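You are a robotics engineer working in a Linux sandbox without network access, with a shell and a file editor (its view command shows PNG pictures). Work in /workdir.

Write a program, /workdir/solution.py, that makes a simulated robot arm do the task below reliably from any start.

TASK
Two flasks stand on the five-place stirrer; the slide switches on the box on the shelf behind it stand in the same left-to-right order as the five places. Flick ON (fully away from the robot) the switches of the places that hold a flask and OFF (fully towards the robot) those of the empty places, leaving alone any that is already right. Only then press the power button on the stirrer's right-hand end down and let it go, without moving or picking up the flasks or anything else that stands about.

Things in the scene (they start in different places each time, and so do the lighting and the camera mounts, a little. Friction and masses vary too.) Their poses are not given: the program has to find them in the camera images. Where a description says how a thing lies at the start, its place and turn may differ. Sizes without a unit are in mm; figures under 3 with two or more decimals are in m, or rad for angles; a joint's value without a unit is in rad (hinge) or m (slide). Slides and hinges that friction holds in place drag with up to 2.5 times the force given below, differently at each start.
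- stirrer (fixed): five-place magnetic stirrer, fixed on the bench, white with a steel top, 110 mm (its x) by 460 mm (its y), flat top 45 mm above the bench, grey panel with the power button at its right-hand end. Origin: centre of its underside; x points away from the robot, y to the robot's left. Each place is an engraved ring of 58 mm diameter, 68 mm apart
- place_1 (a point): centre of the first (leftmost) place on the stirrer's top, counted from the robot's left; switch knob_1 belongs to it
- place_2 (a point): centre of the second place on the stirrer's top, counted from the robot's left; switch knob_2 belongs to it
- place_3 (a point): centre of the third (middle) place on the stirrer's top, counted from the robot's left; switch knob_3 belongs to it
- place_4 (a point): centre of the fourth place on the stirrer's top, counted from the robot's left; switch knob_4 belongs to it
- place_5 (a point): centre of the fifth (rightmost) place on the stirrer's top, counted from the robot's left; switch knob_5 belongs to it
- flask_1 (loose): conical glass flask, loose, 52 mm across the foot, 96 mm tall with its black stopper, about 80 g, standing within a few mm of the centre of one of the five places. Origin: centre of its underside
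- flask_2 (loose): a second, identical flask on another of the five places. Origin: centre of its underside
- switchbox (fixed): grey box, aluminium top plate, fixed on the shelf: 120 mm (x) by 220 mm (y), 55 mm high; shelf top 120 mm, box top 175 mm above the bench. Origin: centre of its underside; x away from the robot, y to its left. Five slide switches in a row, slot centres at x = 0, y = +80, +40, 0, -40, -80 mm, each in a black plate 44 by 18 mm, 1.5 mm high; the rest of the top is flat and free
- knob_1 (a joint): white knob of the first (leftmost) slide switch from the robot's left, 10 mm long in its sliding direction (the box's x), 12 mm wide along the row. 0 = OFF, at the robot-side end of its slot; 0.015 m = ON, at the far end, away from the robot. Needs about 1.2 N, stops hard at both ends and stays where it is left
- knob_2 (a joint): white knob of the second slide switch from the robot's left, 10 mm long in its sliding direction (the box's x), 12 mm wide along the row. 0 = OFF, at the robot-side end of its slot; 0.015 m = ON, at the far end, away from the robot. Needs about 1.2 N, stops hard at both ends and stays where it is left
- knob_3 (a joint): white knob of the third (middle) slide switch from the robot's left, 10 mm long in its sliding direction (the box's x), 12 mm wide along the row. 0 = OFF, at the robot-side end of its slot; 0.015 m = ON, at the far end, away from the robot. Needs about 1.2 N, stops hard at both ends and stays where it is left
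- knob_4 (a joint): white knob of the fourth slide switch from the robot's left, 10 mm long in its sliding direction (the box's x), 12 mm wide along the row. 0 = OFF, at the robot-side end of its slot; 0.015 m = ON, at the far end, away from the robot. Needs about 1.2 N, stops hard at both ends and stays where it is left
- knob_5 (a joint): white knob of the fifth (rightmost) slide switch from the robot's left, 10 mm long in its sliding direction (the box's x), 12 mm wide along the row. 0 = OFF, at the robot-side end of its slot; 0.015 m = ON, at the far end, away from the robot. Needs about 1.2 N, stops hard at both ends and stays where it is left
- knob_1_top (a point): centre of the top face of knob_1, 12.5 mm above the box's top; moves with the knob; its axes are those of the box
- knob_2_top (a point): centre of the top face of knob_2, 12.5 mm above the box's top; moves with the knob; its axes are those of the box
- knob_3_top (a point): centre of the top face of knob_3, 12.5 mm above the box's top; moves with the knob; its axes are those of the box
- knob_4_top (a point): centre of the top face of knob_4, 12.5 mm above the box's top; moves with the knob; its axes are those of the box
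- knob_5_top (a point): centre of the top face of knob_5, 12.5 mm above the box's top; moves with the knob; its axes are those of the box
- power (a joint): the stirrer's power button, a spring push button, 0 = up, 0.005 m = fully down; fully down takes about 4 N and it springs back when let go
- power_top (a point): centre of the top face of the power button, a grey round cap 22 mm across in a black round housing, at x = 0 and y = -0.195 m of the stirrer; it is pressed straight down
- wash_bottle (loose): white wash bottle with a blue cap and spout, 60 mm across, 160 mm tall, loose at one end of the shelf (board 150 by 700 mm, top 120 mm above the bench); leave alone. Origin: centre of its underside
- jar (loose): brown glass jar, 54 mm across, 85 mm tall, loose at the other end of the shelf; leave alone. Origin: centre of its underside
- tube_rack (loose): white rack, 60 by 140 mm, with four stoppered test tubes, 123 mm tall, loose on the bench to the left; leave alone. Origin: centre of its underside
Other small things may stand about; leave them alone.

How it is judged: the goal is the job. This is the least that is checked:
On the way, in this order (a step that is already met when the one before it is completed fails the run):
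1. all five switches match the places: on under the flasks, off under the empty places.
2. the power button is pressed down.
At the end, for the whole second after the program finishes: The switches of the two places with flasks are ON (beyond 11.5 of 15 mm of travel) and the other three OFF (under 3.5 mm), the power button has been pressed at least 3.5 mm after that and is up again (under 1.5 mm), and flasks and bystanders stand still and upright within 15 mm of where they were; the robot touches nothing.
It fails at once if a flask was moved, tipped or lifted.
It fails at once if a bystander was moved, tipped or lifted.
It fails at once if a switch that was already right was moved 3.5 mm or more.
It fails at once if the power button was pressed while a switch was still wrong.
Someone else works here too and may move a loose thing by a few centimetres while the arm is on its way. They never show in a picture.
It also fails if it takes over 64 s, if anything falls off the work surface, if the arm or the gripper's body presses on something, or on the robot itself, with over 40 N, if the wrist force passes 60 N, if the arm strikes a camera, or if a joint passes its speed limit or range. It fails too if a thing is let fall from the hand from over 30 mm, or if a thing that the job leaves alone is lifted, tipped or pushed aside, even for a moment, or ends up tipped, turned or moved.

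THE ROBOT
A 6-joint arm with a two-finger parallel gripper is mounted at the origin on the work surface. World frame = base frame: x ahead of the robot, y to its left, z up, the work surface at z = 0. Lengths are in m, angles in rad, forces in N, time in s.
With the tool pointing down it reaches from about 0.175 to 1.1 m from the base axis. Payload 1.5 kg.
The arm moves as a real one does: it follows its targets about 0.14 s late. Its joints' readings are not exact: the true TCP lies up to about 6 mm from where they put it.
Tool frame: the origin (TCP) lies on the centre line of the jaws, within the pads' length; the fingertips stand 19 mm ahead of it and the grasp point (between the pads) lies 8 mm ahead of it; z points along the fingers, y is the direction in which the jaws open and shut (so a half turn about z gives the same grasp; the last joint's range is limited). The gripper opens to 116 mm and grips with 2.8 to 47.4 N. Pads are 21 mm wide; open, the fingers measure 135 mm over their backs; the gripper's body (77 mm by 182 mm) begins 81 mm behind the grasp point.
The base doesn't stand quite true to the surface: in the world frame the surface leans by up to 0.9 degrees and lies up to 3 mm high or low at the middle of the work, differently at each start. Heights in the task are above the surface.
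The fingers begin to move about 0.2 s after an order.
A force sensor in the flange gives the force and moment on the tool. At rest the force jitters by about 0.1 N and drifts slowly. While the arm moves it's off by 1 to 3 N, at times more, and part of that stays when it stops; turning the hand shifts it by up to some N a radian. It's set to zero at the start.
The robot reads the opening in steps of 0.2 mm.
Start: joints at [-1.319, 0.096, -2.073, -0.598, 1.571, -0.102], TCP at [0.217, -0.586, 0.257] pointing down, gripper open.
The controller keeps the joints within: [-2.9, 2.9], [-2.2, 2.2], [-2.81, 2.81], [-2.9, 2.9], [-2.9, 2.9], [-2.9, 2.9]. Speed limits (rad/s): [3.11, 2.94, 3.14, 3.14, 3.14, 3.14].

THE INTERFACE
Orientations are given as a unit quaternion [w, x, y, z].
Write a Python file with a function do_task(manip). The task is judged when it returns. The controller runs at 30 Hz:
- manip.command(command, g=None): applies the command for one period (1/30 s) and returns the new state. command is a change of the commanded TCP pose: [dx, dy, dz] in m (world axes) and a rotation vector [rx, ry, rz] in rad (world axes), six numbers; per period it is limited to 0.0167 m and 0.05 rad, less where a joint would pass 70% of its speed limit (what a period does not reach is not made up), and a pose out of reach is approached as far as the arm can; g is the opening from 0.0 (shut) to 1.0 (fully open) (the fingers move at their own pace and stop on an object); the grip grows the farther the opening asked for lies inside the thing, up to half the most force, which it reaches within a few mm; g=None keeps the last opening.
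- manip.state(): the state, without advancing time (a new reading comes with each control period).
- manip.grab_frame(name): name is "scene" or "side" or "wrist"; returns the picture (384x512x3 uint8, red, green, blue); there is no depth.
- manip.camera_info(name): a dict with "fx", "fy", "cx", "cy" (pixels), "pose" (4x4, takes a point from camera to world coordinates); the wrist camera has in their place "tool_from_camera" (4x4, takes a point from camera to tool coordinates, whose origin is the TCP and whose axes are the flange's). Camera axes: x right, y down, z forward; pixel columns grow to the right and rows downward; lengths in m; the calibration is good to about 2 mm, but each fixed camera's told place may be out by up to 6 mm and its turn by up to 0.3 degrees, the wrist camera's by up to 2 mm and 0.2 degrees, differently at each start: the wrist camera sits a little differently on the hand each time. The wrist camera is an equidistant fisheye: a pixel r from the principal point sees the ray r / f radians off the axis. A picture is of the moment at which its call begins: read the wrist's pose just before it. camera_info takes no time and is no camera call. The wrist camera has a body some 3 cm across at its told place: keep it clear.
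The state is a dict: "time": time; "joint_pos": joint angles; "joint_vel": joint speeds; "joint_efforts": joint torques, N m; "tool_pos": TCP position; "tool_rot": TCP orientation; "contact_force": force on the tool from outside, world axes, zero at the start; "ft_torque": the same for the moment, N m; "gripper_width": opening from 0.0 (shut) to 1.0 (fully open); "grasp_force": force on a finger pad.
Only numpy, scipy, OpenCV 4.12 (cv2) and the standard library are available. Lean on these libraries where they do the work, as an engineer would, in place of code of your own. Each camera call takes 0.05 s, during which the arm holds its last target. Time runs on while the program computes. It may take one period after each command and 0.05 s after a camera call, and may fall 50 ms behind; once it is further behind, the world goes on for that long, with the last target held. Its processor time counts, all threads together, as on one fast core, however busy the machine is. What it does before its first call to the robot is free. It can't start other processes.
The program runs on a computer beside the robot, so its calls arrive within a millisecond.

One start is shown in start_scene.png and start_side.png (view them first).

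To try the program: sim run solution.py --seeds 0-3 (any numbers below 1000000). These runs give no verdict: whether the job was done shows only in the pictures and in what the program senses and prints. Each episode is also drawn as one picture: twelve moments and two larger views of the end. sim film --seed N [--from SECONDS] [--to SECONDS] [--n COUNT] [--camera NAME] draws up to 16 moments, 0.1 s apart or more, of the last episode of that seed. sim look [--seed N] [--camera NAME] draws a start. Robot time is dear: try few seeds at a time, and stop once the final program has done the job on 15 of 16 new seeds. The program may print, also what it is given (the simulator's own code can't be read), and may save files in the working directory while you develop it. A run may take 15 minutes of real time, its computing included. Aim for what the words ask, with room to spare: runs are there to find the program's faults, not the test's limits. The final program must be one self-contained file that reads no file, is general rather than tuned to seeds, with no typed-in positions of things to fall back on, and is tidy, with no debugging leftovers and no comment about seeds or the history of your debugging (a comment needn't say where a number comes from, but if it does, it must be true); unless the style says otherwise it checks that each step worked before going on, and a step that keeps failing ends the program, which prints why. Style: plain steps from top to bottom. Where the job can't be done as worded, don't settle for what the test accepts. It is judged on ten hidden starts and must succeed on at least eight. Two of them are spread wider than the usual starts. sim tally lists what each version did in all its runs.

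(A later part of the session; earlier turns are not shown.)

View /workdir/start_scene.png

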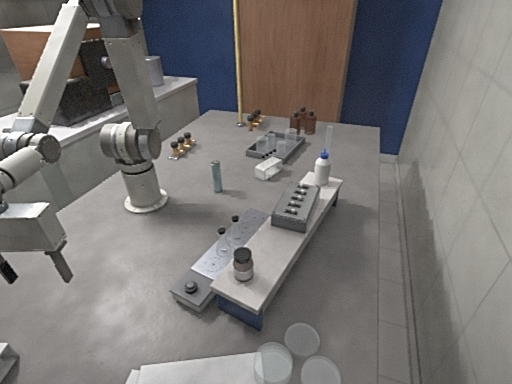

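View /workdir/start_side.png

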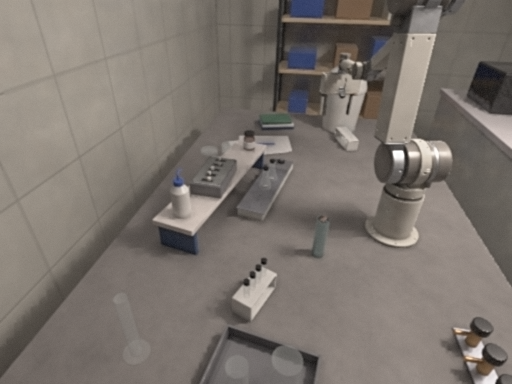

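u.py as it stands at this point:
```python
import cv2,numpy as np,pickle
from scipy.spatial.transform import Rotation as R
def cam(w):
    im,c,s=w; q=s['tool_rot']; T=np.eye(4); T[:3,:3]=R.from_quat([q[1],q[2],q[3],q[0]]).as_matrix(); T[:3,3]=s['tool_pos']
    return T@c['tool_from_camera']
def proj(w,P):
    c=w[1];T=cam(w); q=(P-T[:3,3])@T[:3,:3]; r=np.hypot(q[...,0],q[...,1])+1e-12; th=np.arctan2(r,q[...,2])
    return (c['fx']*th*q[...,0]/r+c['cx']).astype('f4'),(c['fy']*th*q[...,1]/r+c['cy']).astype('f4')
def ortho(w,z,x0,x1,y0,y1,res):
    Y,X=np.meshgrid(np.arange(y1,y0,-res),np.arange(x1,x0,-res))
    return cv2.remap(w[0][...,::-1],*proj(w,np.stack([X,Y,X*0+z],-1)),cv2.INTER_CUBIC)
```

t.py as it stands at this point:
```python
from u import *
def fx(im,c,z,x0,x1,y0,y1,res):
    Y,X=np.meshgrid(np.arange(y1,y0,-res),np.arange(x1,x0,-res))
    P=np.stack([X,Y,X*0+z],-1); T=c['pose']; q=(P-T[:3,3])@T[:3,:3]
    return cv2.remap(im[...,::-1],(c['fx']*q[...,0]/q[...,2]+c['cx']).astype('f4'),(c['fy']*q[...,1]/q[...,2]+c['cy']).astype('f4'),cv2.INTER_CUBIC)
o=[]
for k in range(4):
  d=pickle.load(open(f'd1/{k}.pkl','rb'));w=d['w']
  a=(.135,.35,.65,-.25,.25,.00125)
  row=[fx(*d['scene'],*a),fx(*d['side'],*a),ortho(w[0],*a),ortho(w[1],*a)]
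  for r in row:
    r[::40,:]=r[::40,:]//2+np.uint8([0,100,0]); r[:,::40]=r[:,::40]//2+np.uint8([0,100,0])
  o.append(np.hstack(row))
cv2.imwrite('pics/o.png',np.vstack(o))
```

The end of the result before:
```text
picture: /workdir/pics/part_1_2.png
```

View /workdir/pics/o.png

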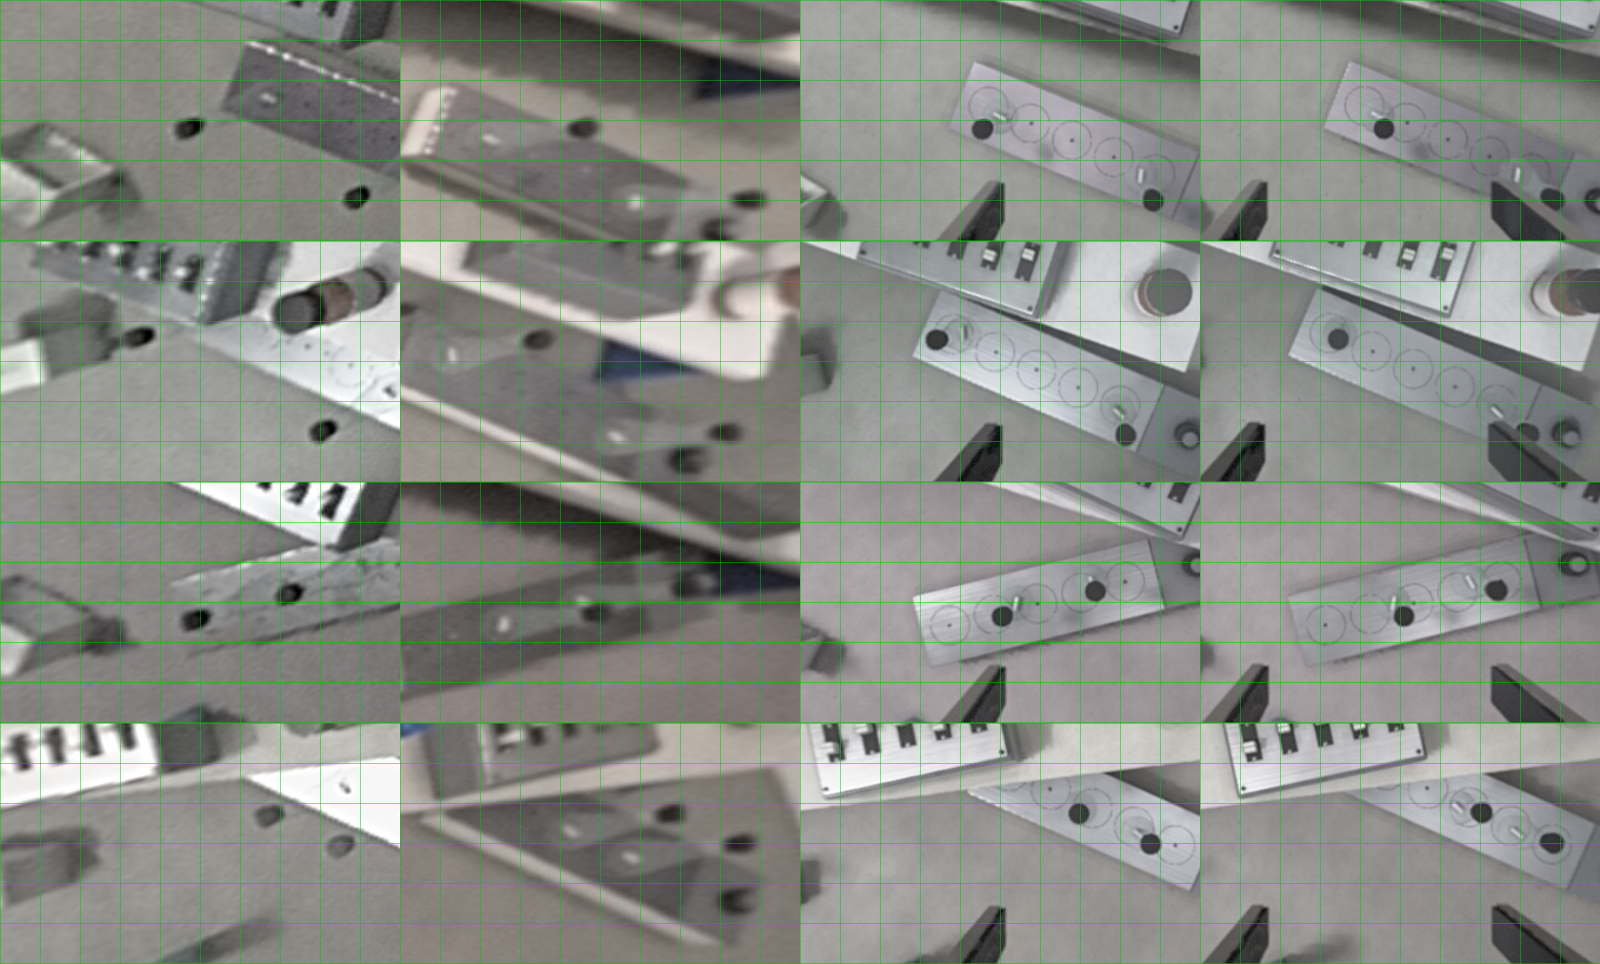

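```bash
cd /workdir; cat > t.py <<'E'
from u import *
o=[]
for k,(x,y) in zip(range(4),[(.45,-.08),(.47,-.05),(.49,-.05),(.52,-.15)]):
  d=pickle.load(open(f'd1/{k}.pkl','rb'));w=d['w']
  a=(.045,x-.09,x+.09,y-.2,y+.2,.0005)
  row=[ortho(w[0],*a)[:360,:800],ortho(w[1],*a)[:360,:800]]
  o.append(np.hstack(row))
o=np.vstack(o); o=np.clip((o.astype(float)-70)*2,0,255)
cv2.imwrite('pics/o.png',o)
E
python3 t.py
```

View /workdir/pics/o.png

```text
[ WARN:0@0.718] global loadsave.cpp:1063 imwrite_ Unsupported depth image for selected encoder is fallbacked to CV_8U.
```

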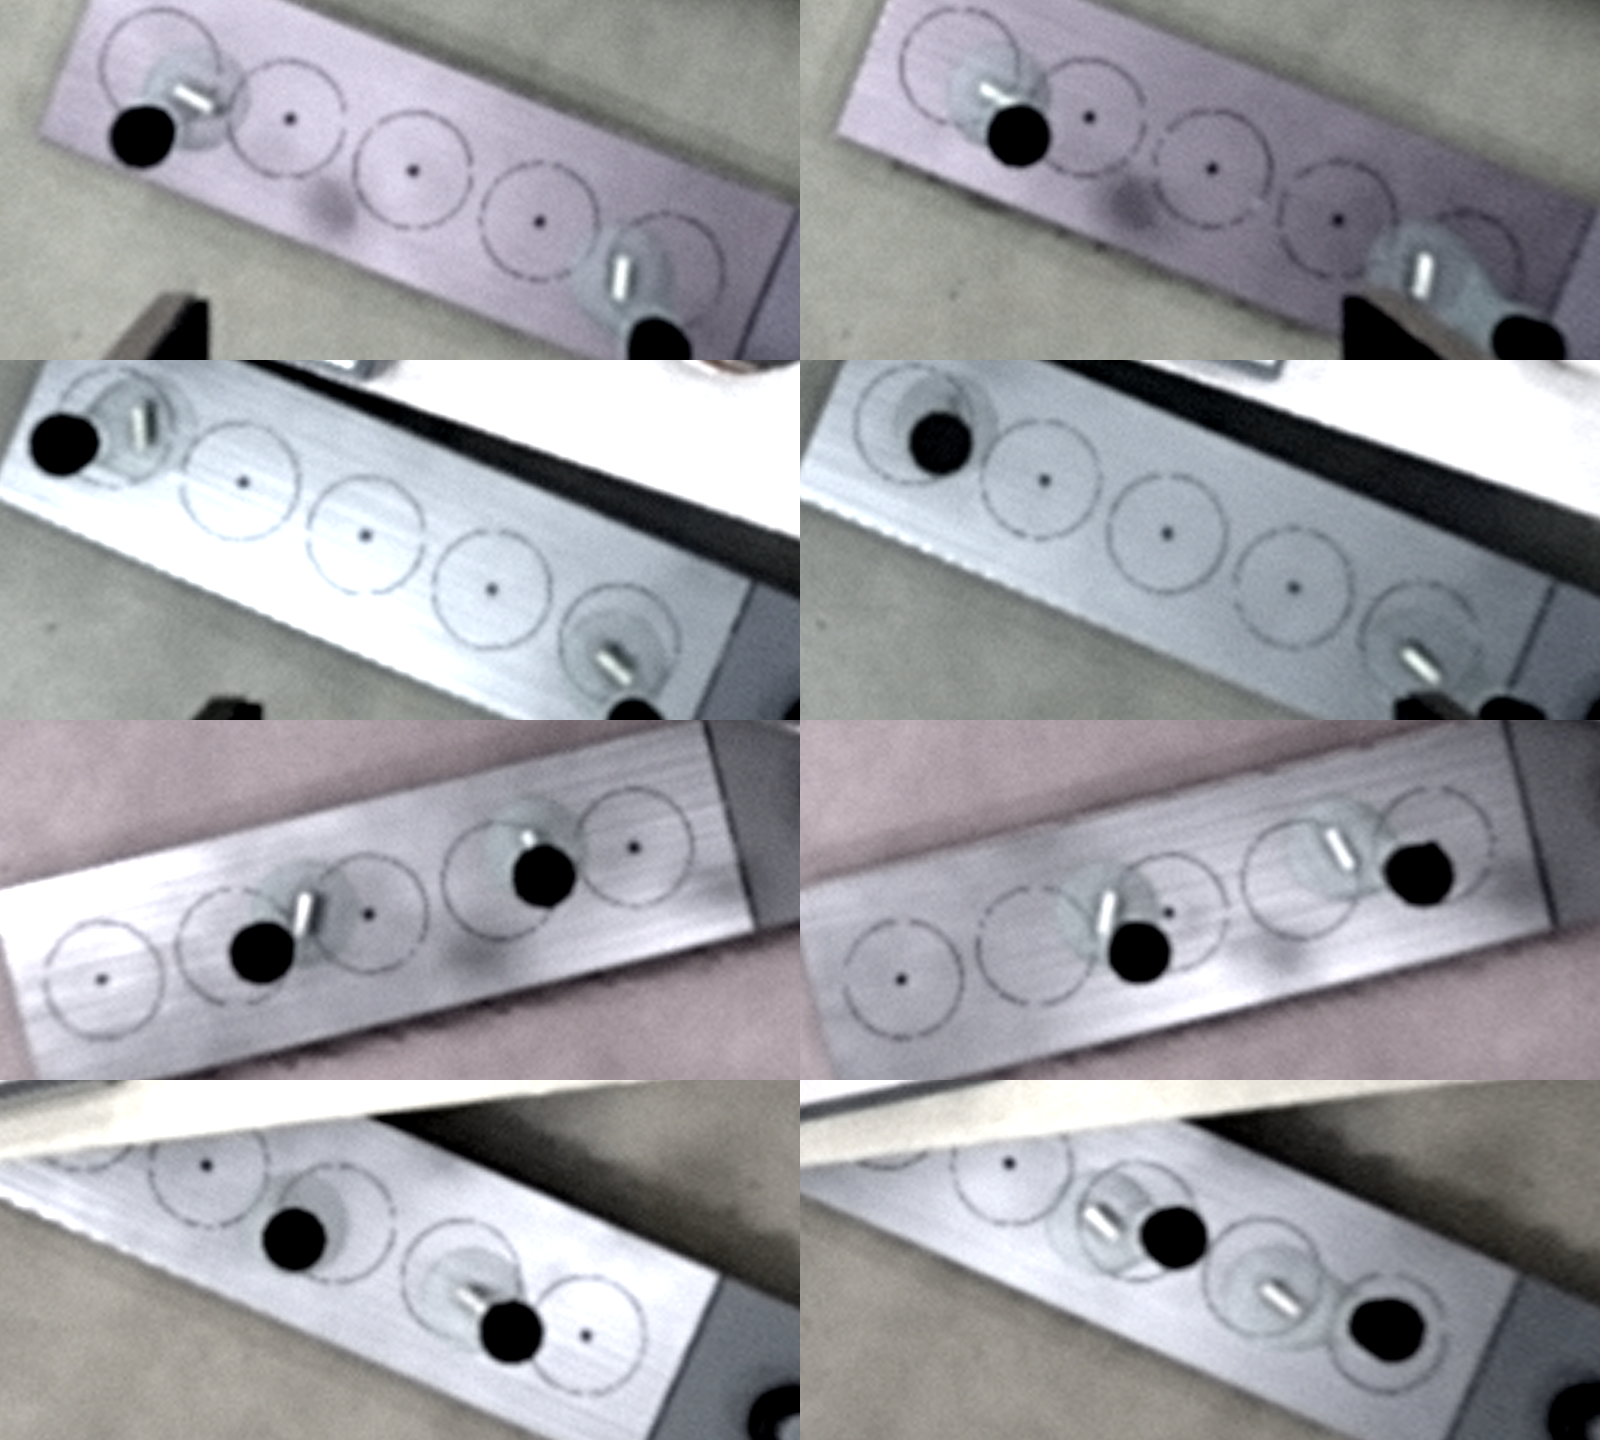

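```bash
cd /workdir; rm -f L.txt; for s in $(seq 10 33); do sim look --seed $s --camera side | awk '{print $2}' >> L.txt; done
python3 -c "
import cv2,numpy as np
im=[cv2.resize(cv2.imread(p)[90:330,120:440],None,fx=1.25,fy=1.25,interpolation=cv2.INTER_CUBIC) for p in open('L.txt').read().split()]
cv2.imwrite('pics/o.png',np.vstack([np.hstack(im[i:i+4]) for i in range(0,24,4)]))"
```

View /workdir/pics/o.png

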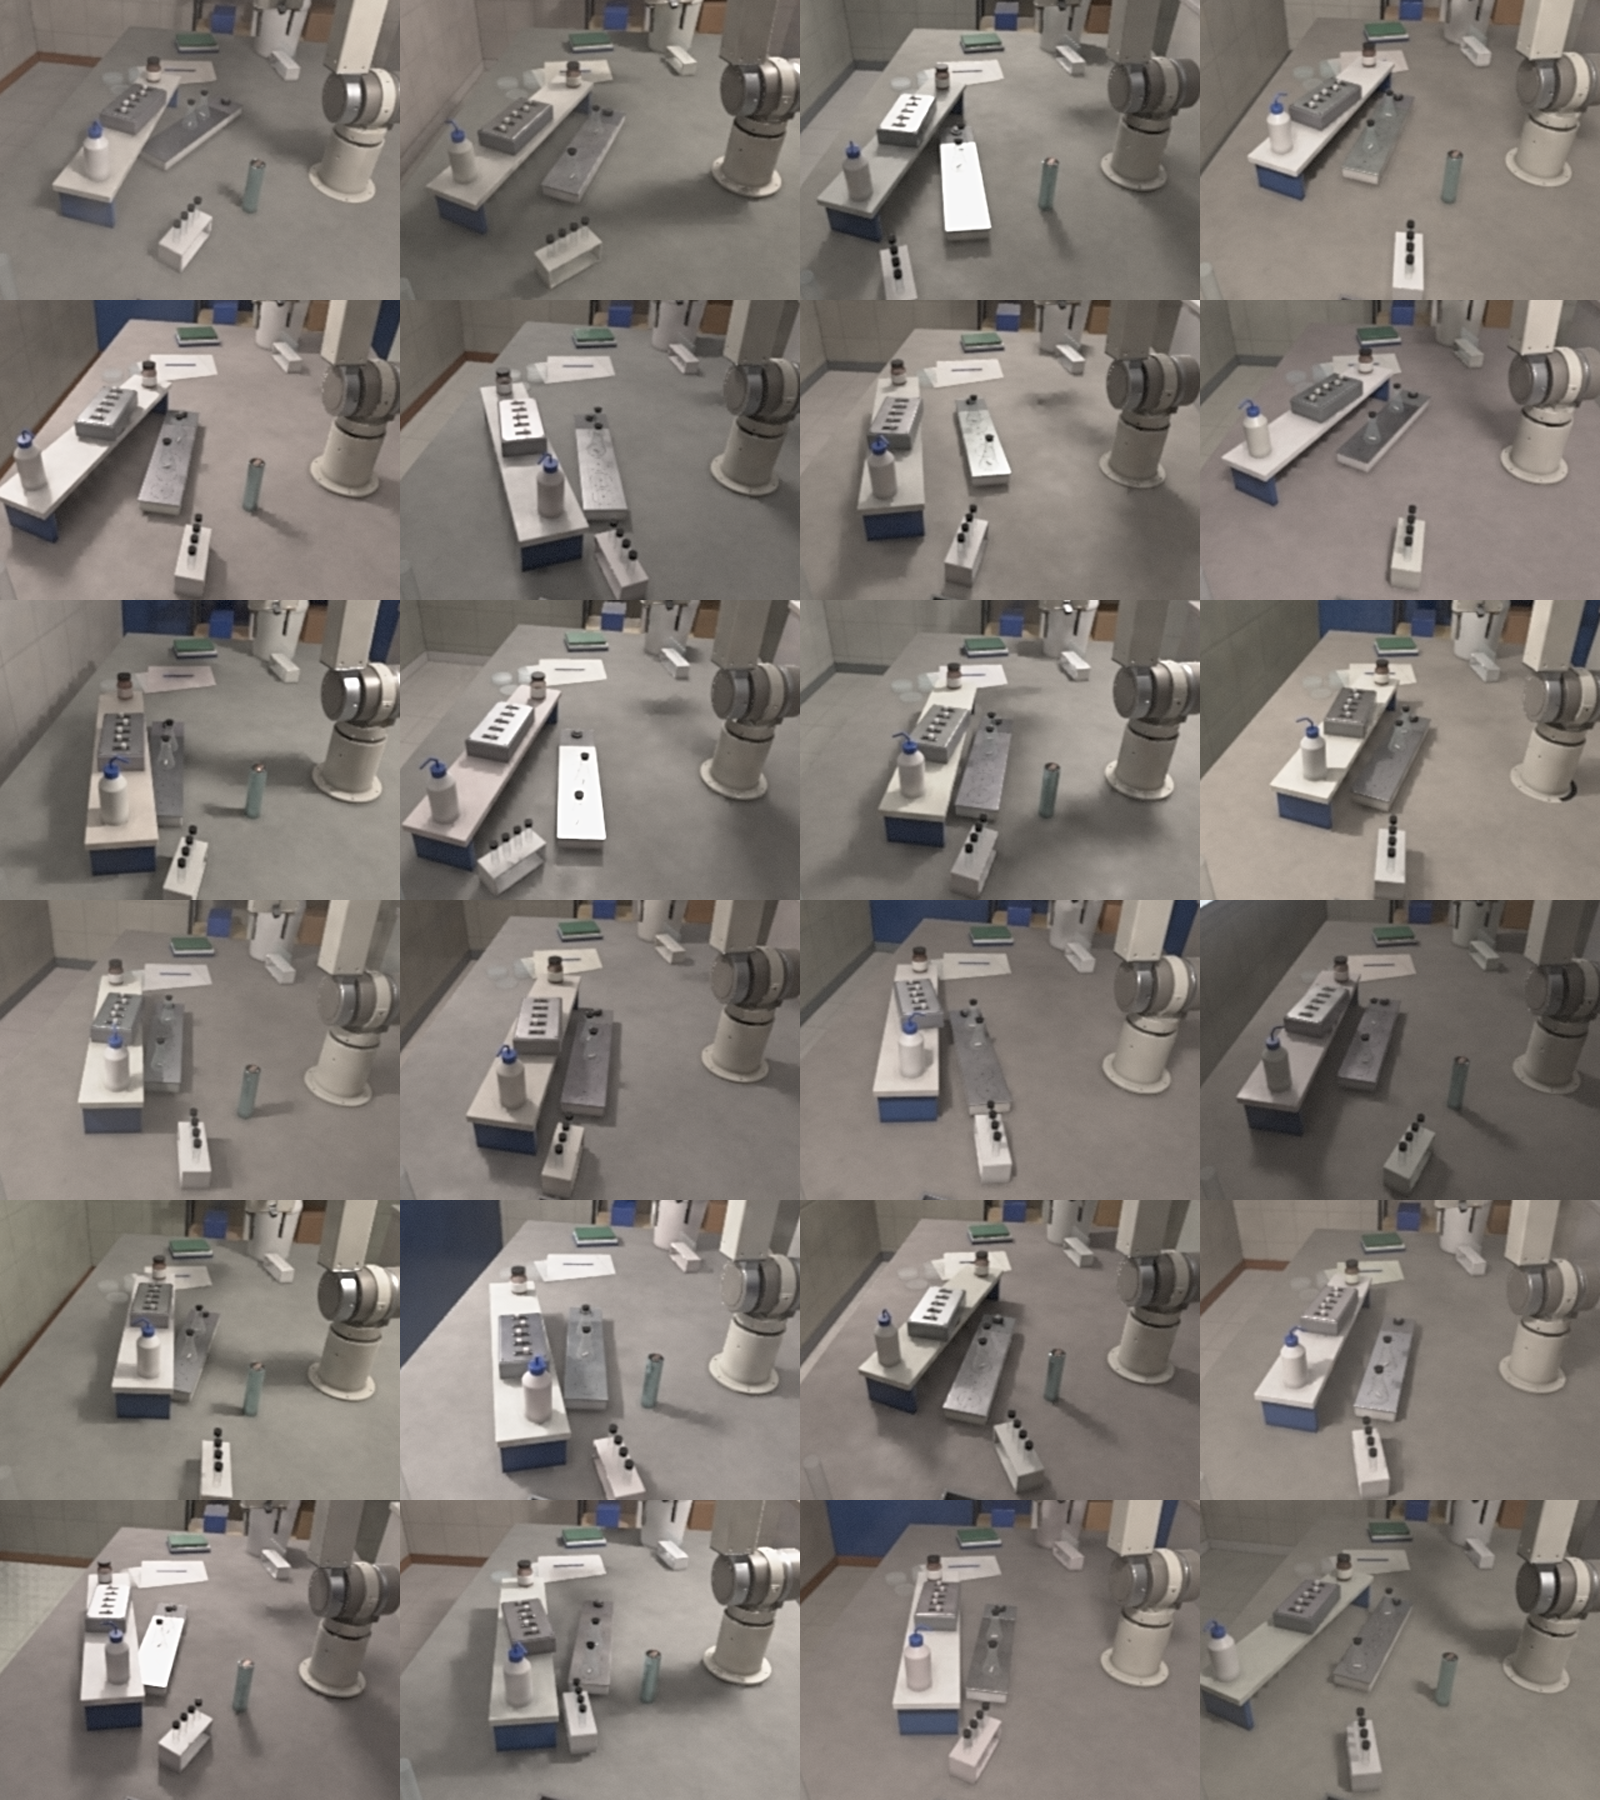

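```bash
cd /workdir; cat > solution.py <<'E'
"""Set the five slide switches to match the flasks on the stirrer, then press its power button.

Everything is found with the wrist camera, in pictures resampled onto level planes of known
height. The shut fingers push the knobs and the button until the force sensor feels the stop.
"""
from dataclasses import dataclass
from itertools import product

import cv2
import numpy as np
from scipy import ndimage, optimize
from scipy.spatial.transform import Rotation

# The robot (m, s)
RATE = 30
TIP_AHEAD = 0.019                   # fingertips ahead of the TCP
TIP_HALF_THICKNESS = 0.0095         # of the shut fingers, along the tool's y
UP = np.array([0.0, 0.0, 1.0])

# The stirrer and the flasks; heights are above the bench
STIRRER_Z = 0.045
PLACE_Y = 0.186 - 0.068 * np.arange(5)
RING_RADIUS = 0.029
BUTTON_Y = -0.195
BUTTON_Z = 0.062
HOUSING_Z = 0.055
CAP_RADIUS = 0.011
HOUSING_RADIUS = 0.018
STOPPER_Z = 0.141
STOPPER_RADIUS = 0.0125

# The shelf and the switch box
SHELF_Z = 0.120
SHELF_HALF_WIDTH = 0.075
SHELF_LOAD_Z = 0.280                # top of the tallest thing on the shelf
BOX_Z = 0.175
BOX_HALF_SIZE = (0.060, 0.110)
SLOT_Y = 0.080 - 0.040 * np.arange(5)
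PLATE_Z = BOX_Z + 0.0015
PLATE_HALF_SIZE = (0.022, 0.009)
KNOB_Z = BOX_Z + 0.0125
KNOB_HALF_LENGTH = 0.005
KNOB_END_X = 0.0075                 # a knob's centre is at +this when ON, -this when OFF

# Fingertip positions from which the camera surveys the bench
TRAVEL_Z = 0.33                     # clears everything on the bench and the shelf
BENCH_VIEWPOINTS = [(0.38, -0.16, 0.38), (0.38, 0.02, 0.38), (0.44, -0.07, 0.42), (0.32, -0.07, 0.42)]
SHELF_VIEWPOINTS = [(0.62, -0.02, 0.40), (0.70, -0.10, 0.42), (0.56, 0.10, 0.42)]
TRIES = 3


class StepFailed(Exception):
    """A step cannot be completed; the message says why."""


# ---------------------------------------------------------------- geometry

@dataclass
class Frame:
    """A level frame: a place on the bench and a turn about the vertical."""
    x: float = 0.0
    y: float = 0.0
    yaw: float = 0.0

    def to_world(self, x, y, z):
        c, s = np.cos(self.yaw), np.sin(self.yaw)
        return np.stack(np.broadcast_arrays(self.x + c * x - s * y, self.y + s * x + c * y, z), axis=-1)

    def from_world(self, points):
        c, s = np.cos(self.yaw), np.sin(self.yaw)
        dx, dy = points[..., 0] - self.x, points[..., 1] - self.y
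        return c * dx + s * dy, c * dy - s * dx

    def moved(self, x, y, yaw=0.0):
        return Frame(*self.to_world(x, y, 0.0)[:2], self.yaw + yaw)


def grid(half_x, half_y, step):
    """Centred x and y coordinates, x along the rows' index and y along the columns'."""
    nx, ny = round(half_x / step), round(half_y / step)
    return np.meshgrid(np.arange(-nx, nx + 1) * step, np.arange(-ny, ny + 1) * step, indexing="ij")


def pointing_down(yaw):
    return Rotation.from_euler("xz", [np.pi, yaw])


def tool_pose(state):
    return np.array(state["tool_pos"]), Rotation.from_quat(state["tool_rot"], scalar_first=True)


# ---------------------------------------------------------------- seeing

class View:
    """A wrist picture, kept as log brightness so that contrasts do not depend on the lighting."""

    def __init__(self, manip):
        self.info = manip.camera_info("wrist")
        position, rotation = tool_pose(manip.state())
        grey = cv2.cvtColor(manip.grab_frame("wrist"), cv2.COLOR_RGB2GRAY)
        self.image = np.log(grey.astype(np.float32) + 10)
        mount = np.array(self.info["tool_from_camera"])
        self.origin = position + rotation.apply(mount[:3, 3])
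        self.axes = rotation.as_matrix() @ mount[:3, :3]

    def sample(self, points):
        """Log brightness at a 2-D array of world points."""
        x, y, z = np.moveaxis(((points - self.origin) @ self.axes).astype(np.float32), -1, 0)
        r = np.hypot(x, y) + 1e-9
        scale = np.arctan2(r, z) / r
        u = self.info["cx"] + self.info["fx"] * scale * x
        v = self.info["cy"] + self.info["fy"] * scale * y
        return cv2.remap(self.image, u.astype(np.float32), v.astype(np.float32), cv2.INTER_CUBIC,
                         borderMode=cv2.BORDER_REPLICATE)


def peak(scores):
    return np.unravel_index(np.argmax(scores), scores.shape)


def band_mean(image, step, inner, outer, sector=None):
    """Mean of the image over a ring (or one of its eight sectors) round every pixel."""
    x, y = grid(outer, outer, step)
    kernel = (np.hypot(x, y) >= inner) & (np.hypot(x, y) <= outer)
    if sector is not None:
        kernel &= np.cos(np.arctan2(y, x) - sector * np.pi / 4) >= np.cos(np.pi / 8)
    return cv2.filter2D(image, -1, kernel.astype(np.float32) / kernel.sum(), borderType=cv2.BORDER_REPLICATE)


def polish(score, start, steps):
    """The parameters near start at which score is highest, and that score."""
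    simplex = np.vstack([start, start + np.diag(steps)])
    best = optimize.minimize(lambda p: -score(p), start, method="Nelder-Mead",
                             options={"initial_simplex": simplex, "xatol": 2e-4, "fatol": 1e-3})
    return best.x, -best.fun


def button_map(view, frame, x, y, step):
    """How much each grid point looks like a grey cap in a black housing on a grey panel."""
    image = view.sample(frame.to_world(x, y, HOUSING_Z))
    housing = band_mean(image, step, CAP_RADIUS + 0.0015, HOUSING_RADIUS - 0.001)
    cap = band_mean(image, step, 0.0, CAP_RADIUS - 0.003)
    panel = band_mean(image, step, HOUSING_RADIUS + 0.003, HOUSING_RADIUS + 0.009)
    return np.minimum(cap, panel) - housing


def find_stirrer(view):
    """The frame that best explains a row of five engraved rings ending in the button, or None."""
    step = 0.0015
    area = Frame(view.origin[0] + 0.03, view.origin[1])
    x, y = grid(0.24, 0.42, step)
    image = view.sample(area.to_world(x, y, STIRRER_Z))
    lines = np.minimum(cv2.morphologyEx(image, cv2.MORPH_BLACKHAT, np.ones((5, 5), np.uint8)), 0.12)
    rings = (band_mean(lines, step, RING_RADIUS - 0.0015, RING_RADIUS + 0.0015)
             - band_mean(lines, step, RING_RADIUS - 0.008, RING_RADIUS + 0.005))
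    buttons = button_map(view, area, x, y, step)

    def ring_score(bx, by, yaw):
        along = PLACE_Y - BUTTON_Y
        px, py = bx[..., None] - np.sin(yaw)[..., None] * along, by[..., None] + np.cos(yaw)[..., None] * along
        return ndimage.map_coordinates(rings, [(px - x[0, 0]) / step, (py - y[0, 0]) / step], order=1).mean(-1)

    spots = np.argwhere((buttons == ndimage.maximum_filter(buttons, 15)) & (buttons > 0.1))
    slack = np.arange(-0.006, 0.0061, step)
    dx, dy, yaw = np.meshgrid(slack, slack, np.arange(-0.9, 0.9, 0.008), indexing="ij")
    best_score, best = 0.0, None
    for i, j in sorted(spots, key=lambda spot: -buttons[tuple(spot)])[:6]:
        scores = ring_score(x[i, j] + dx, y[i, j] + dy, yaw)
        k = peak(scores)
        if scores[k] > best_score:
            best_score = scores[k]
            best = area.moved(x[i, j] + dx[k], y[i, j] + dy[k], yaw[k]).moved(0.0, -BUTTON_Y)
        DBG.append(('stir',round(float(buttons[i,j]),2),round(float(scores[k]),4)))
    return best if best_score > 0.008 else None


def find_flasks(sightings):
    """The (x, y) on the stirrer of two black stoppers seen at their height in both views, or None."""
    step = 0.001
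    x, y = grid(0.09, 0.28, step)
    contrast = []
    for view, stirrer in sightings:
        image = view.sample(stirrer.to_world(x, y, STOPPER_Z - 0.003))
        around = [band_mean(image, step, STOPPER_RADIUS + 0.002, STOPPER_RADIUS + 0.007, k) for k in range(8)]
        contrast.append(np.sort(around, axis=0)[:4].mean(0) - band_mean(image, step, 0.0, STOPPER_RADIUS - 0.001))
    scores = np.where((abs(x) < 0.055) & (y > BUTTON_Y + 0.045) & (y < 0.235), np.min(contrast, axis=0), 0.0)
    flasks = []
    for _ in range(2):
        k = peak(scores)
        DBG.append(('flask',round(float(scores[k]),2)))
        if scores[k] < 0.25:
            return None
        flasks.append((x[k], y[k]))
        scores[np.hypot(x - x[k], y - y[k]) < 0.04] = 0.0
    DBG.append(('flask3',round(float(scores.max()),2)))
    return np.array(sorted(flasks, key=lambda flask: -flask[1]))


def find_button(view, expected):
    """The centre of the button's top, looked for near the expected point, or None."""
    step = 0.0005
    around = Frame(*expected[:2])
    x, y = grid(0.045, 0.045, step)
    scores = np.where(np.hypot(x, y) < 0.016, button_map(view, around, x, y, step), 0.0)
    k = peak(scores)
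    DBG.append(('button',round(float(scores[k]),2),x[k],y[k]))
    return around.to_world(x[k], y[k], BUTTON_Z) if scores[k] > 0.15 else None


def plate_pattern(step):
    """A grid over the row of switches and its log brightness, up to gain and offset."""
    x, y = grid(0.032, 0.100, step)
    across = np.abs(y[..., None] - SLOT_Y).min(-1)
    inside = np.minimum(PLATE_HALF_SIZE[0] - abs(x), PLATE_HALF_SIZE[1] - across)
    darkness = np.clip(0.5 + inside / max(step, 0.0015), 0, 1)
    darkness[(abs(x) < KNOB_END_X + KNOB_HALF_LENGTH) & (across < 0.006)] = 0.5
    return x, y, -darkness.astype(np.float32)


def find_box(view):
    """The frame in which the five black switch plates show best, or None."""
    step = 0.003
    pattern = plate_pattern(step)[2]
    x, y = grid(0.24, 0.36, step)
    best_score, best = 0.0, None
    for yaw in np.arange(-0.9, 0.91, 0.06):
        area = Frame(view.origin[0] - 0.02, view.origin[1], yaw)
        image = view.sample(area.to_world(x, y, PLATE_Z))
        scores = cv2.matchTemplate(image - image.mean(), pattern, cv2.TM_CCOEFF)
        i, j = peak(scores)
        if scores[i, j] > best_score:
            centre = i + pattern.shape[0] // 2, j + pattern.shape[1] // 2
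            best_score, best = scores[i, j], area.moved(x[centre], y[centre])
    return refine_box(view, best)[0] if best else None


def refine_box(view, box):
    """The box's frame (None if it does not fit) and the height of its top, from the plates' outlines."""
    x, y, pattern = plate_pattern(0.001)
    fit = abs(x) > 0.0

    def match(p):
        image = view.sample(box.moved(*p[:3]).to_world(x, y, PLATE_Z + p[3]))
        return np.corrcoef(image[fit], pattern[fit])[0, 1]

    p, score = polish(match, np.zeros(4), [0.003, 0.003, 0.03, 0.004])
    DBG.append(('box',round(score,2),p.round(4)))
    return (box.moved(*p[:3]) if score > 0.6 else None), BOX_Z + p[3]


def read_knobs(view, box, top_z):
    """Each white knob's x on the box, found as the brightest stretch of its slot."""
    step = 0.00025
    x, y = grid(0.0165, 0.003, step)
    knobs = []
    for slot_y in SLOT_Y:
        profile = view.sample(box.to_world(x, y + slot_y, top_z + KNOB_Z - BOX_Z)).mean(1)
        profile = ndimage.uniform_filter1d(profile, round(2 * KNOB_HALF_LENGTH / step) + 1)
        knobs.append(x[np.argmax(np.where(abs(x[:, 0]) < KNOB_END_X + 0.003, profile, 0.0)), 0])
    return np.array(knobs)


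def find_shelf(view, box):
    """The frame of the bright board under the box, from its two long edges, or None."""
    step = 0.002
    x, y = grid(0.15, 0.30, step)
    half = round(SHELF_HALF_WIDTH / step)
    best_score, best = 0.0, None
    for yaw in np.arange(-0.5, 0.5, 0.0125):
        image = view.sample(box.moved(0.0, 0.0, yaw).to_world(x, y, SHELF_Z))
        rise = np.clip(cv2.Sobel(image, -1, 0, 1, ksize=3) / 4, -0.12, 0.12).mean(1)
        scores = rise[:-2 * half] - rise[2 * half:]
        i = np.argmax(scores)
        if scores[i] > best_score:
            best_score, best = scores[i], box.moved(0.0, 0.0, yaw).moved(x[i + half, 0], 0.0)
    DBG.append(('shelf',round(float(best_score),3)))
    return best if best_score > 0.04 else None
DBG=[]
E
cat > t.py <<'E'
from u import *
import solution as S, time
np.set_printoptions(precision=4,suppress=True)
class M:
    def __init__(s,w): s.w=w
    def camera_info(s,n): return s.w[1]
    def state(s): return s.w[2]
    def grab_frame(s,n): return s.w[0]
def T(f,*a):
    t=time.process_time(); r=f(*a); print(' ',f.__name__,round(time.process_time()-t,2),r,S.DBG); S.DBG.clear(); return r
if __name__=='__main__':
  cv2.setNumThreads(1)
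  for k in range(4):
    print(k); v=[S.View(M(w)) for w in pickle.load(open(f'd1/{k}.pkl','rb'))['w']]
    st=[T(S.find_stirrer,a) for a in v[:2]]
    if all(st): T(S.find_flasks,list(zip(v,st)))
    b=T(S.find_box,v[2]); b,z=T(S.refine_box,v[2],b); T(S.read_knobs,v[2],b,z); T(S.find_shelf,v[2],b)
E
python3 t.py | sed 's/np.float64//g'
```

```text
0
  find_stirrer 0.13 Frame(x=(0.5648341716422939), y=(-0.10566894962262996), yaw=(0.7960000000000015)) [('stir', 0.4, 0.0097), ('stir', 0.39, 0.0026), ('stir', 0.37, 0.0032), ('stir', 0.32, 0.003), ('stir', 0.28, 0.0024), ('stir', 0.21, 0.0025)]
  find_stirrer 0.1 Frame(x=(0.4376081042493564), y=(-0.13204547614644066), yaw=(-0.38799999999999957)) [('stir', 0.37, 0.0033), ('stir', 0.36, 0.004), ('stir', 0.36, 0.0072), ('stir', 0.34, 0.0071), ('stir', 0.33, 0.0025), ('stir', 0.28, 0.0318)]
  find_flasks 0.12 None [('flask', 0.1)]
  find_box 0.16 Frame(x=(0.6897454519672559), y=(-0.12890156436596834), yaw=(-0.3178181965362564)) [('box', (0.74), array([-0.0006, -0.0001, -0.0178,  0.0034]))]
  refine_box 0.07 (Frame(x=(0.6898022515543143), y=(-0.1289848000750581), yaw=(-0.3175135188977281)), (0.1781952032261064)) [('box', (0.74), array([ 0.0001, -0.0001,  0.0003,  0.0032]))]
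  read_knobs 0.0 [-0.008   0.0067  0.007  -0.008   0.0065] []
  find_shelf 0.2 Frame(x=(0.6955888383886828), y=(-0.13057080537401322), yaw=(-0.2675135188977276)) [('shelf', 0.177)]
1
  find_stirrer 0.12 None [('stir', 0.33, 0.0042), ('stir', 0.32, 0.0025), ('stir', 0.32, 0.0032), ('stir', 0.29, 0.0011), ('stir', 0.27, 0.0009), ('stir', 0.27, 0.0017)]
  find_stirrer 0.11 None [('stir', 0.34, 0.0057), ('stir', 0.33, 0.0037), ('stir', 0.31, 0.0027), ('stir', 0.3, 0.0024), ('stir', 0.28, 0.0025), ('stir', 0.27, 0.0)]
  find_box 0.17 Frame(x=(0.6451687785464348), y=(0.03456700660707627), yaw=(-0.32352227768745323)) [('box', (0.81), array([ 0.0015, -0.0011, -0.0235,  0.0029]))]
  refine_box 0.07 (Frame(x=(0.6451488159186851), y=(0.034580710315268354), yaw=(-0.32387455688879235)), (0.1777994902777698)) [('box', (0.81), array([-0.    ,  0.    , -0.0004,  0.0028]))]
  read_knobs 0.0 [-0.0077  0.0067  0.0073 -0.007   0.0073] []
  find_shelf 0.19 Frame(x=(0.6545883909752878), y=(0.031280040269540454), yaw=(-0.3363745568887919)) [('shelf', 0.178)]
2
  find_stirrer 0.12 Frame(x=(0.49505944505395344), y=(-0.08285489816466138), yaw=(0.244000000000001)) [('stir', 0.52, 0.0364), ('stir', 0.41, 0.0041), ('stir', 0.38, 0.0092), ('stir', 0.36, 0.0117), ('stir', 0.32, 0.0019), ('stir', 0.29, 0.0018)]
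  find_stirrer 0.1 Frame(x=(0.49670610295975354), y=(-0.08321872764365493), yaw=(0.252000000000001)) [('stir', 0.36, 0.003), ('stir', 0.35, 0.0038), ('stir', 0.33, 0.0024), ('stir', 0.32, 0.0), ('stir', 0.3, 0.0322), ('stir', 0.3, 0.0012)]
  find_flasks 0.14 [[ 0.008  0.08 ]
 [ 0.01  -0.039]] [('flask', 0.87), ('flask', 0.77), ('flask3', 0.06)]
  find_box 0.19 Frame(x=(0.675525653472111), y=(-0.14201758953874083), yaw=(-0.4260152588719813)) [('box', (0.69), array([-0.0016, -0.0004, -0.006 ,  0.001 ]))]
  refine_box 0.06 (Frame(x=(0.6754800661154478), y=(-0.1420058173244323), yaw=(-0.42603280676197103)), (0.17599132324408845)) [('box', (0.69), array([-0.   , -0.   , -0.   ,  0.001]))]
  read_knobs 0.0 [-0.007   0.0067  0.0067 -0.0077  0.006 ] []
  find_shelf 0.22 Frame(x=(0.6812102507017778), y=(-0.1437848576855783), yaw=(-0.3010328067619705)) [('shelf', 0.174)]
3
  find_stirrer 0.11 Frame(x=(0.5182073128601884), y=(-0.1630268311441353), yaw=(-0.4199999999999996)) [('stir', 0.47, 0.0031), ('stir', 0.46, 0.0025), ('stir', 0.46, 0.0018), ('stir', 0.46, 0.0), ('stir', 0.45, 0.0029), ('stir', 0.33, 0.0295)]
  find_stirrer 0.13 Frame(x=(0.5183195938099066), y=(-0.16449497371113286), yaw=(-0.4199999999999996)) [('stir', 0.47, 0.0032), ('stir', 0.47, 0.0022), ('stir', 0.45, 0.004), ('stir', 0.45, 0.005), ('stir', 0.44, 0.0033), ('stir', 0.27, 0.0278)]
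  find_flasks 0.15 [[-0.009  0.067]
 [-0.006 -0.029]] [('flask', 0.84), ('flask', 0.83), ('flask3', 0.1)]
  find_box 0.2 Frame(x=(0.6371805860050602), y=(0.09389678870810654), yaw=(0.209044970341874)) [('box', (0.78), array([-0.0009, -0.001 ,  0.029 ,  0.0071]))]
  refine_box 0.08 (Frame(x=(0.6371862473674453), y=(0.09390316680986688), yaw=(0.2092968758400858)), (0.1820960154445455)) [('box', (0.78), array([0.    , 0.    , 0.0003, 0.0071]))]
  read_knobs 0.0 [-0.0073  0.0065  0.0073 -0.007   0.0067] []
  find_shelf 0.2 Frame(x=(0.6371862473674453), y=(0.09390316680986688), yaw=(0.12179687584008617)) [('shelf', 0.213)]
```

```bash
cd /workdir; python3 - <<'E'
s=open('solution.py').read()
a=s.index('    buttons = button_map(view, area, x, y, step)'); b=s.index('def find_flasks')
s=s[:a]+'''    buttons = ndimage.maximum_filter(np.clip(button_map(view, area, x, y, step), 0.0, 0.25), 5)

    # Each grid point is tried as the button's place; the marks vote for it from their offsets.
    pad = round((PLACE_Y[0] - BUTTON_Y) / step) + 1
    rings = np.pad(np.minimum(rings, 0.04), pad)
    best_score, best = 0.0, None
    for yaw in np.arange(-0.9, 0.9, 0.008):
        scores = 0.2 * buttons
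        for along in (PLACE_Y - BUTTON_Y) / step:
            i, j = pad - round(np.sin(yaw) * along), pad + round(np.cos(yaw) * along)
            scores += rings[i:i + x.shape[0], j:j + x.shape[1]]
        k = peak(scores)
        if scores[k] > best_score:
            best_score, best = scores[k], area.moved(x[k], y[k], yaw).moved(0.0, -BUTTON_Y)
    DBG.append(('stir',round(float(best_score),3)))
    return best if best_score > 0.12 else None


'''+s[b:]
s=s.replace("    fit = abs(x) > 0.0\n","").replace("image[fit], pattern[fit]","image.ravel(), pattern.ravel()")
s=s.replace("DBG=[]\n",'''

# ---------------------------------------------------------------- moving

class Arm:
    """Moves the midpoint of the shut fingertips and keeps track of where it was sent."""

    def __init__(self, manip):
        self.manip = manip
        self.tip, self.rotation = self.measured()

    def measured(self):
        position, rotation = tool_pose(self.manip.state())
        return position + rotation.apply([0.0, 0.0, TIP_AHEAD]), rotation

    def step(self, tip, rotation):
        """One control period towards a new target."""
        shift = tip - self.tip - (rotation.apply([0, 0, TIP_AHEAD]) - self.rotation.apply([0, 0, TIP_AHEAD]))
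        turn = (rotation * self.rotation.inv()).as_rotvec()
        self.tip, self.rotation = tip, rotation
        return self.manip.command(np.r_[shift, turn], 0.0)

    def wait(self, seconds):
        """Hold still, and return the mean force on the tool over the last few periods."""
        forces = [self.step(self.tip, self.rotation)["contact_force"] for _ in range(round(seconds * RATE))]
        return np.mean(forces[-4:], axis=0)

    def glide(self, tip, rotation=None, speed=0.4):
        """A smooth straight move that does not wait for the arm to catch up."""
        start, start_rotation = self.tip, self.rotation
        shift = np.asarray(tip) - start
        turn = np.zeros(3) if rotation is None else (rotation * start_rotation.inv()).as_rotvec()
        distance = np.linalg.norm(shift)
        seconds = max(1.5 * distance / speed, 1.5 * np.linalg.norm(turn) / 1.4, np.sqrt(6 * distance / 1.2), 0.1)
        for t in np.linspace(0, 1, int(np.ceil(seconds * RATE)) + 1)[1:]:
            share = t * t * (3 - 2 * t)
            self.step(start + share * shift, Rotation.from_rotvec(share * turn) * start_rotation)

    def go(self, tip, rotation=None, speed=0.4, within=0.005):
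        """Glide, come to rest, and make up what the arm has fallen short by."""
        self.glide(tip, rotation, speed)
        for _ in range(5):
            self.wait(0.33)
            reached, reached_rotation = self.measured()
            error, twist = self.tip - reached, (self.rotation * reached_rotation.inv()).as_rotvec()
            DBG.append(('go',(error*1000).round(1)))
            if np.linalg.norm(error) < within and np.linalg.norm(twist) < 0.02:
                return
            goal, goal_rotation = self.tip, self.rotation
            self.tip, self.rotation = reached, reached_rotation
            self.glide(goal, goal_rotation, speed)
        raise StepFailed(f"the arm does not reach {np.round(tip, 3)}")

    def push(self, direction, reach, limit, speed):
        """Creep along direction until the resistance passes limit, then give way.

        Returns the fingertips' place and the resistance in each period, and whether the limit was met.
        """
        start = self.tip
        at_rest = self.wait(0.13)
        tips, forces = [], []
        for travel in np.arange(speed / RATE, reach, speed / RATE):
            state = self.step(start + travel * direction, self.rotation)
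            tips.append(self.measured()[0])
            forces.append((at_rest - state["contact_force"]) @ direction)
            if forces[-1] > limit:
                break
        DBG.append(('push',[(round(1000*float((t-start)@direction),1),round(float(f),1)) for t,f in zip(tips,forces)][::-3][::-1],((tips[-1]-start)*1000).round(1)))
        self.glide(tips[-1] - 0.003 * direction)
        return np.array(tips), np.array(forces), forces[-1] > limit

    def look(self, tip, rotation):
        self.go(tip, rotation)
        return View(self.manip)


def hand_points(camera_at):
    """Points on the fingers, the gripper's body and the camera, in tool axes from the fingertips."""
    blocks = [((-0.011, -0.012, -0.075), (0.011, 0.012, 0.0)),
              ((-0.020, -0.040, -0.092), (0.020, 0.040, -0.075)),
              ((-0.039, -0.091, -0.200), (0.039, 0.091, -0.092)),
              (camera_at - 0.02, camera_at + 0.02)]
    return np.vstack([list(product(*(np.linspace(a, b, int((b - a) / 0.015) + 2) for a, b in zip(low, high))))
                      for low, high in blocks])


def clearances(points, shelf, box, flasks):
    """Each point's distance from the box, the flasks, and all the space that things on the shelf can fill."""
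    def column(outside, top):
        above = points[:, 2] - top
        return np.hypot(np.maximum(outside, 0), np.maximum(above, 0)) + np.minimum(np.maximum(outside, above), 0)

    x, y = box.from_world(points)
    gaps = [column(np.maximum(abs(x) - BOX_HALF_SIZE[0], abs(y) - BOX_HALF_SIZE[1]), KNOB_Z),
            column(abs(shelf.from_world(points)[0]) - SHELF_HALF_WIDTH, SHELF_LOAD_Z)]
    gaps += [column(np.linalg.norm(points[:, :2] - flask[:2], axis=1) - 0.02, STOPPER_Z) for flask in flasks]
    return np.min(gaps, axis=0)


def plan_press(hand, button, shelf, box, flasks):
    """The most nearly upright hand that stays well clear of everything with the button held down."""
    best_cost, best, best_gap = np.inf, None, 0.0
    for turn, back, aside in product(np.radians(np.arange(-45, 46, 15)), *[np.radians([0, 7, 14, 21, 28])] * 2):
        lean = Rotation.from_rotvec(Rotation.from_euler("z", shelf.yaw).apply([aside, -back, 0.0]))
        rotation = lean * pointing_down(shelf.yaw + turn)
        gaps = clearances(button - 0.005 * UP + rotation.apply(hand), shelf, box, flasks)
        shortfall = np.maximum(0.025 - gaps, 0.0)
        cost = shortfall.max() + shortfall.mean() + 0.02 * np.hypot(back, aside) + 0.002 * abs(turn)
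        if cost < best_cost:
            best_cost, best, best_gap = cost, rotation, gaps.min()
            dbg=np.degrees([turn,back,aside]).round()
    DBG.append(('plan',dbg,round(best_gap,4)))
    if best_gap < 0.004:
        raise StepFailed("there is no room for the hand at the power button")
    return best


# ---------------------------------------------------------------- the steps

def survey_stirrer(arm):
    """The stirrer's frame and the two flasks' places on it, agreed on by two viewpoints."""
    sightings = []
    for viewpoint in BENCH_VIEWPOINTS:
        view = arm.look(viewpoint, pointing_down(0.0))
        stirrer = find_stirrer(view)
        if stirrer is None:
            continue
        for earlier_view, earlier in sightings:
            if np.hypot(stirrer.x - earlier.x, stirrer.y - earlier.y) < 0.015:
                flasks = find_flasks([(earlier_view, earlier), (view, stirrer)])
                if flasks is not None:
                    return earlier, flasks
        sightings.append((view, stirrer))
    raise StepFailed("cannot find the stirrer with two flasks on it")


def occupied_places(flasks):
    """Which places hold a flask: the two different ones that the flasks stand nearest to."""
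    left, right = min(((a, b) for a in range(5) for b in range(a + 1, 5)),
                      key=lambda pair: np.sum((flasks[:, 1] - PLACE_Y[list(pair)]) ** 2))
    return np.isin(np.arange(5), [left, right])


def survey_shelf(arm):
    """The frames of the switch box and of the shelf."""
    for viewpoint in SHELF_VIEWPOINTS:
        view = arm.look(viewpoint, pointing_down(0.0))
        box = find_box(view)
        shelf = box and find_shelf(view, box)
        if shelf:
            return box, shelf
    raise StepFailed("cannot find the switch box on its shelf")


def inspect_switches(arm, box):
    """From close above: the box's frame, the height of its top and the knobs' places."""
    for x, y in [(-0.055, -0.017), (-0.075, 0.02), (-0.04, -0.05)]:
        view = arm.look(box.to_world(x, y, SHELF_LOAD_Z - 0.03), pointing_down(box.yaw))
        seen, top_z = refine_box(view, box)
        if seen:
            return seen, top_z, read_knobs(view, seen, top_z)
    raise StepFailed("cannot make out the switches")


def feel_box_top(arm, box, seen_z, rotation):
    """The fingertips' height when they rest on the free part of the box's top."""
    arm.glide(box.to_world(-0.042, 0.0, seen_z + 0.05), rotation)
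    arm.go(box.to_world(-0.042, 0.0, seen_z + 0.010))
    tips, _, touched = arm.push(-UP, 0.024, limit=4.0, speed=0.010)
    if not touched:
        raise StepFailed("the top of the switch box is not where it was seen")
    return tips[-1, 2]


def flick(arm, box, top_z, slot_y, knob_x, on):
    """Come down beside one knob and push it against its stop."""
    sign = 1.0 if on else -1.0
    start_x = knob_x - sign * (KNOB_HALF_LENGTH + TIP_HALF_THICKNESS + 0.006)
    direction = sign * np.array([np.cos(box.yaw), np.sin(box.yaw), 0.0])
    above = top_z + 0.028
    arm.glide(np.r_[arm.tip[:2], above])
    arm.glide(box.to_world(start_x, slot_y, above))
    arm.go(box.to_world(start_x, slot_y, top_z + 0.0055), speed=0.08, within=0.0015)
    arm.push(direction, abs(sign * KNOB_END_X - knob_x) + 0.020, limit=8.0, speed=0.016)
    arm.glide(np.r_[arm.tip[:2], above])


def set_switches(arm, box, wanted):
    """Flick the wrong switches until a fresh look shows all five right."""
    goal_x = np.where(wanted, KNOB_END_X, -KNOB_END_X)
    for attempt in range(TRIES + 1):
        box, seen_z, knobs = inspect_switches(arm, box)
        wrong = np.flatnonzero(abs(knobs - goal_x) > 0.0025)
        print("knobs, mm from OFF:", np.round(1000 * (knobs + KNOB_END_X), 1), "wrong:", wrong + 1)
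        if wrong.size == 0:
            return box
        if attempt < TRIES:
            # The gripper's long side goes across the shelf, away from the things at its ends.
            top_z = feel_box_top(arm, box, seen_z, pointing_down(box.yaw + np.pi / 2))
            DBG.append(('top',seen_z,top_z))
            for k in wrong:
                flick(arm, box, top_z, SLOT_Y[k], knobs[k], wanted[k])
    raise StepFailed(f"switches {wrong + 1} stay wrong")


def press_power(arm, stirrer, shelf, box, flasks):
    """Press the button down to its stop, let it go and lift the hand away."""
    button = stirrer.to_world(0.0, BUTTON_Y, BUTTON_Z)
    hand = hand_points(np.array(arm.manip.camera_info("wrist")["tool_from_camera"])[:3, 3] - TIP_AHEAD * UP)
    rotation = plan_press(hand, button, shelf, box, stirrer.to_world(*flasks.T, STIRRER_Z))
    fingers = rotation.apply(UP)
    arm.glide(np.r_[button[:2], TRAVEL_Z], rotation)
    for _ in range(TRIES):
        seen = find_button(arm.look(button - 0.11 * fingers, rotation), button)
        if seen is None:
            continue
        arm.glide(seen + 0.06 * UP)
        arm.go(seen + 0.012 * UP, speed=0.12, within=0.0015)
        tips, forces, stopped = arm.push(-UP, 0.032, limit=10.0, speed=0.008)
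        arm.go(seen + 0.11 * UP, speed=0.2)
        if stopped:
            arm.go(np.r_[button[:2], TRAVEL_Z])
            return
    raise StepFailed("the power button did not go down")


def do_task(manip):
    arm = Arm(manip)
    try:
        arm.glide(arm.tip + 0.08 * UP)
        stirrer, flasks = survey_stirrer(arm)
        wanted = occupied_places(flasks)
        print("flasks on places", np.flatnonzero(wanted) + 1, flasks, stirrer)
        box, shelf = survey_shelf(arm)
        box = set_switches(arm, box, wanted)
        arm.glide(np.r_[arm.tip[:2], TRAVEL_Z])
        stirrer, flasks = survey_stirrer(arm)
        print("flasks on places", np.flatnonzero(occupied_places(flasks)) + 1, flasks)
        press_power(arm, stirrer, shelf, box, flasks)
        print("done")
    except StepFailed as reason:
        print("stopped:", reason)
DBG=[]
''')
open('solution.py','w').write(s)
E
cat > wrap.py <<'E'

import pickle, os
_do=do_task
class _L(list):
    def append(s,x): print('  [%.1f]'%_M.state()['time'],str(x).replace('np.float64','').replace('array',''))
DBG=_L()
def do_task(m):
    global _M; _M=m
    np.set_printoptions(precision=4,suppress=True)
    rec=[]
    class W:
        def __getattr__(s,n): return getattr(m,n)
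        def grab_frame(s,n):
            st=m.state(); im=m.grab_frame(n); rec.append((im,m.camera_info(n),st)); return im
    try: _do(W())
    finally:
        os.makedirs('d2',exist_ok=True); n=len(os.listdir('d2')); print('rec',n)
        pickle.dump(rec,open('d2/%d.pkl'%n,'wb'))
E
python3 t.py | sed 's/np.float64//g' | grep -E 'stirrer|flask' 
```

```text
  find_stirrer 0.21 Frame(x=(0.43594993889226513), y=(-0.13208002800229965), yaw=(-0.38799999999999957)) [('stir', 0.219)]
  find_stirrer 0.19 Frame(x=(0.4376081042493564), y=(-0.13204547614644066), yaw=(-0.38799999999999957)) [('stir', 0.202)]
  find_flasks 0.15 [[-0.008  0.162]
 [-0.011 -0.065]] [('flask', 0.81), ('flask', 0.56), ('flask3', 0.05)]
  find_stirrer 0.19 Frame(x=(0.452332062503867), y=(-0.07926827339582104), yaw=(-0.4039999999999996)) [('stir', 0.213)]
  find_stirrer 0.2 Frame(x=(0.45397023342679804), y=(-0.07925507302095208), yaw=(-0.4039999999999996)) [('stir', 0.192)]
  find_flasks 0.14 None [('flask', 0.63), ('flask', 0.22)]
  find_stirrer 0.19 Frame(x=(0.495047176831975), y=(-0.08323782354332168), yaw=(0.252000000000001)) [('stir', 0.229)]
  find_stirrer 0.19 Frame(x=(0.49670610295975354), y=(-0.08321872764365493), yaw=(0.252000000000001)) [('stir', 0.215)]
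  find_flasks 0.15 [[ 0.008  0.08 ]
 [ 0.01  -0.039]] [('flask', 0.87), ('flask', 0.77), ('flask3', 0.06)]
  find_stirrer 0.17 Frame(x=(0.5182073128601884), y=(-0.16302683114413535), yaw=(-0.4199999999999996)) [('stir', 0.208)]
  find_stirrer 0.2 Frame(x=(0.5183195938099066), y=(-0.16449497371113286), yaw=(-0.4199999999999996)) [('stir', 0.207)]
  find_flasks 0.15 [[-0.009  0.067]
 [-0.006 -0.029]] [('flask', 0.84), ('flask', 0.83), ('flask3', 0.1)]
```

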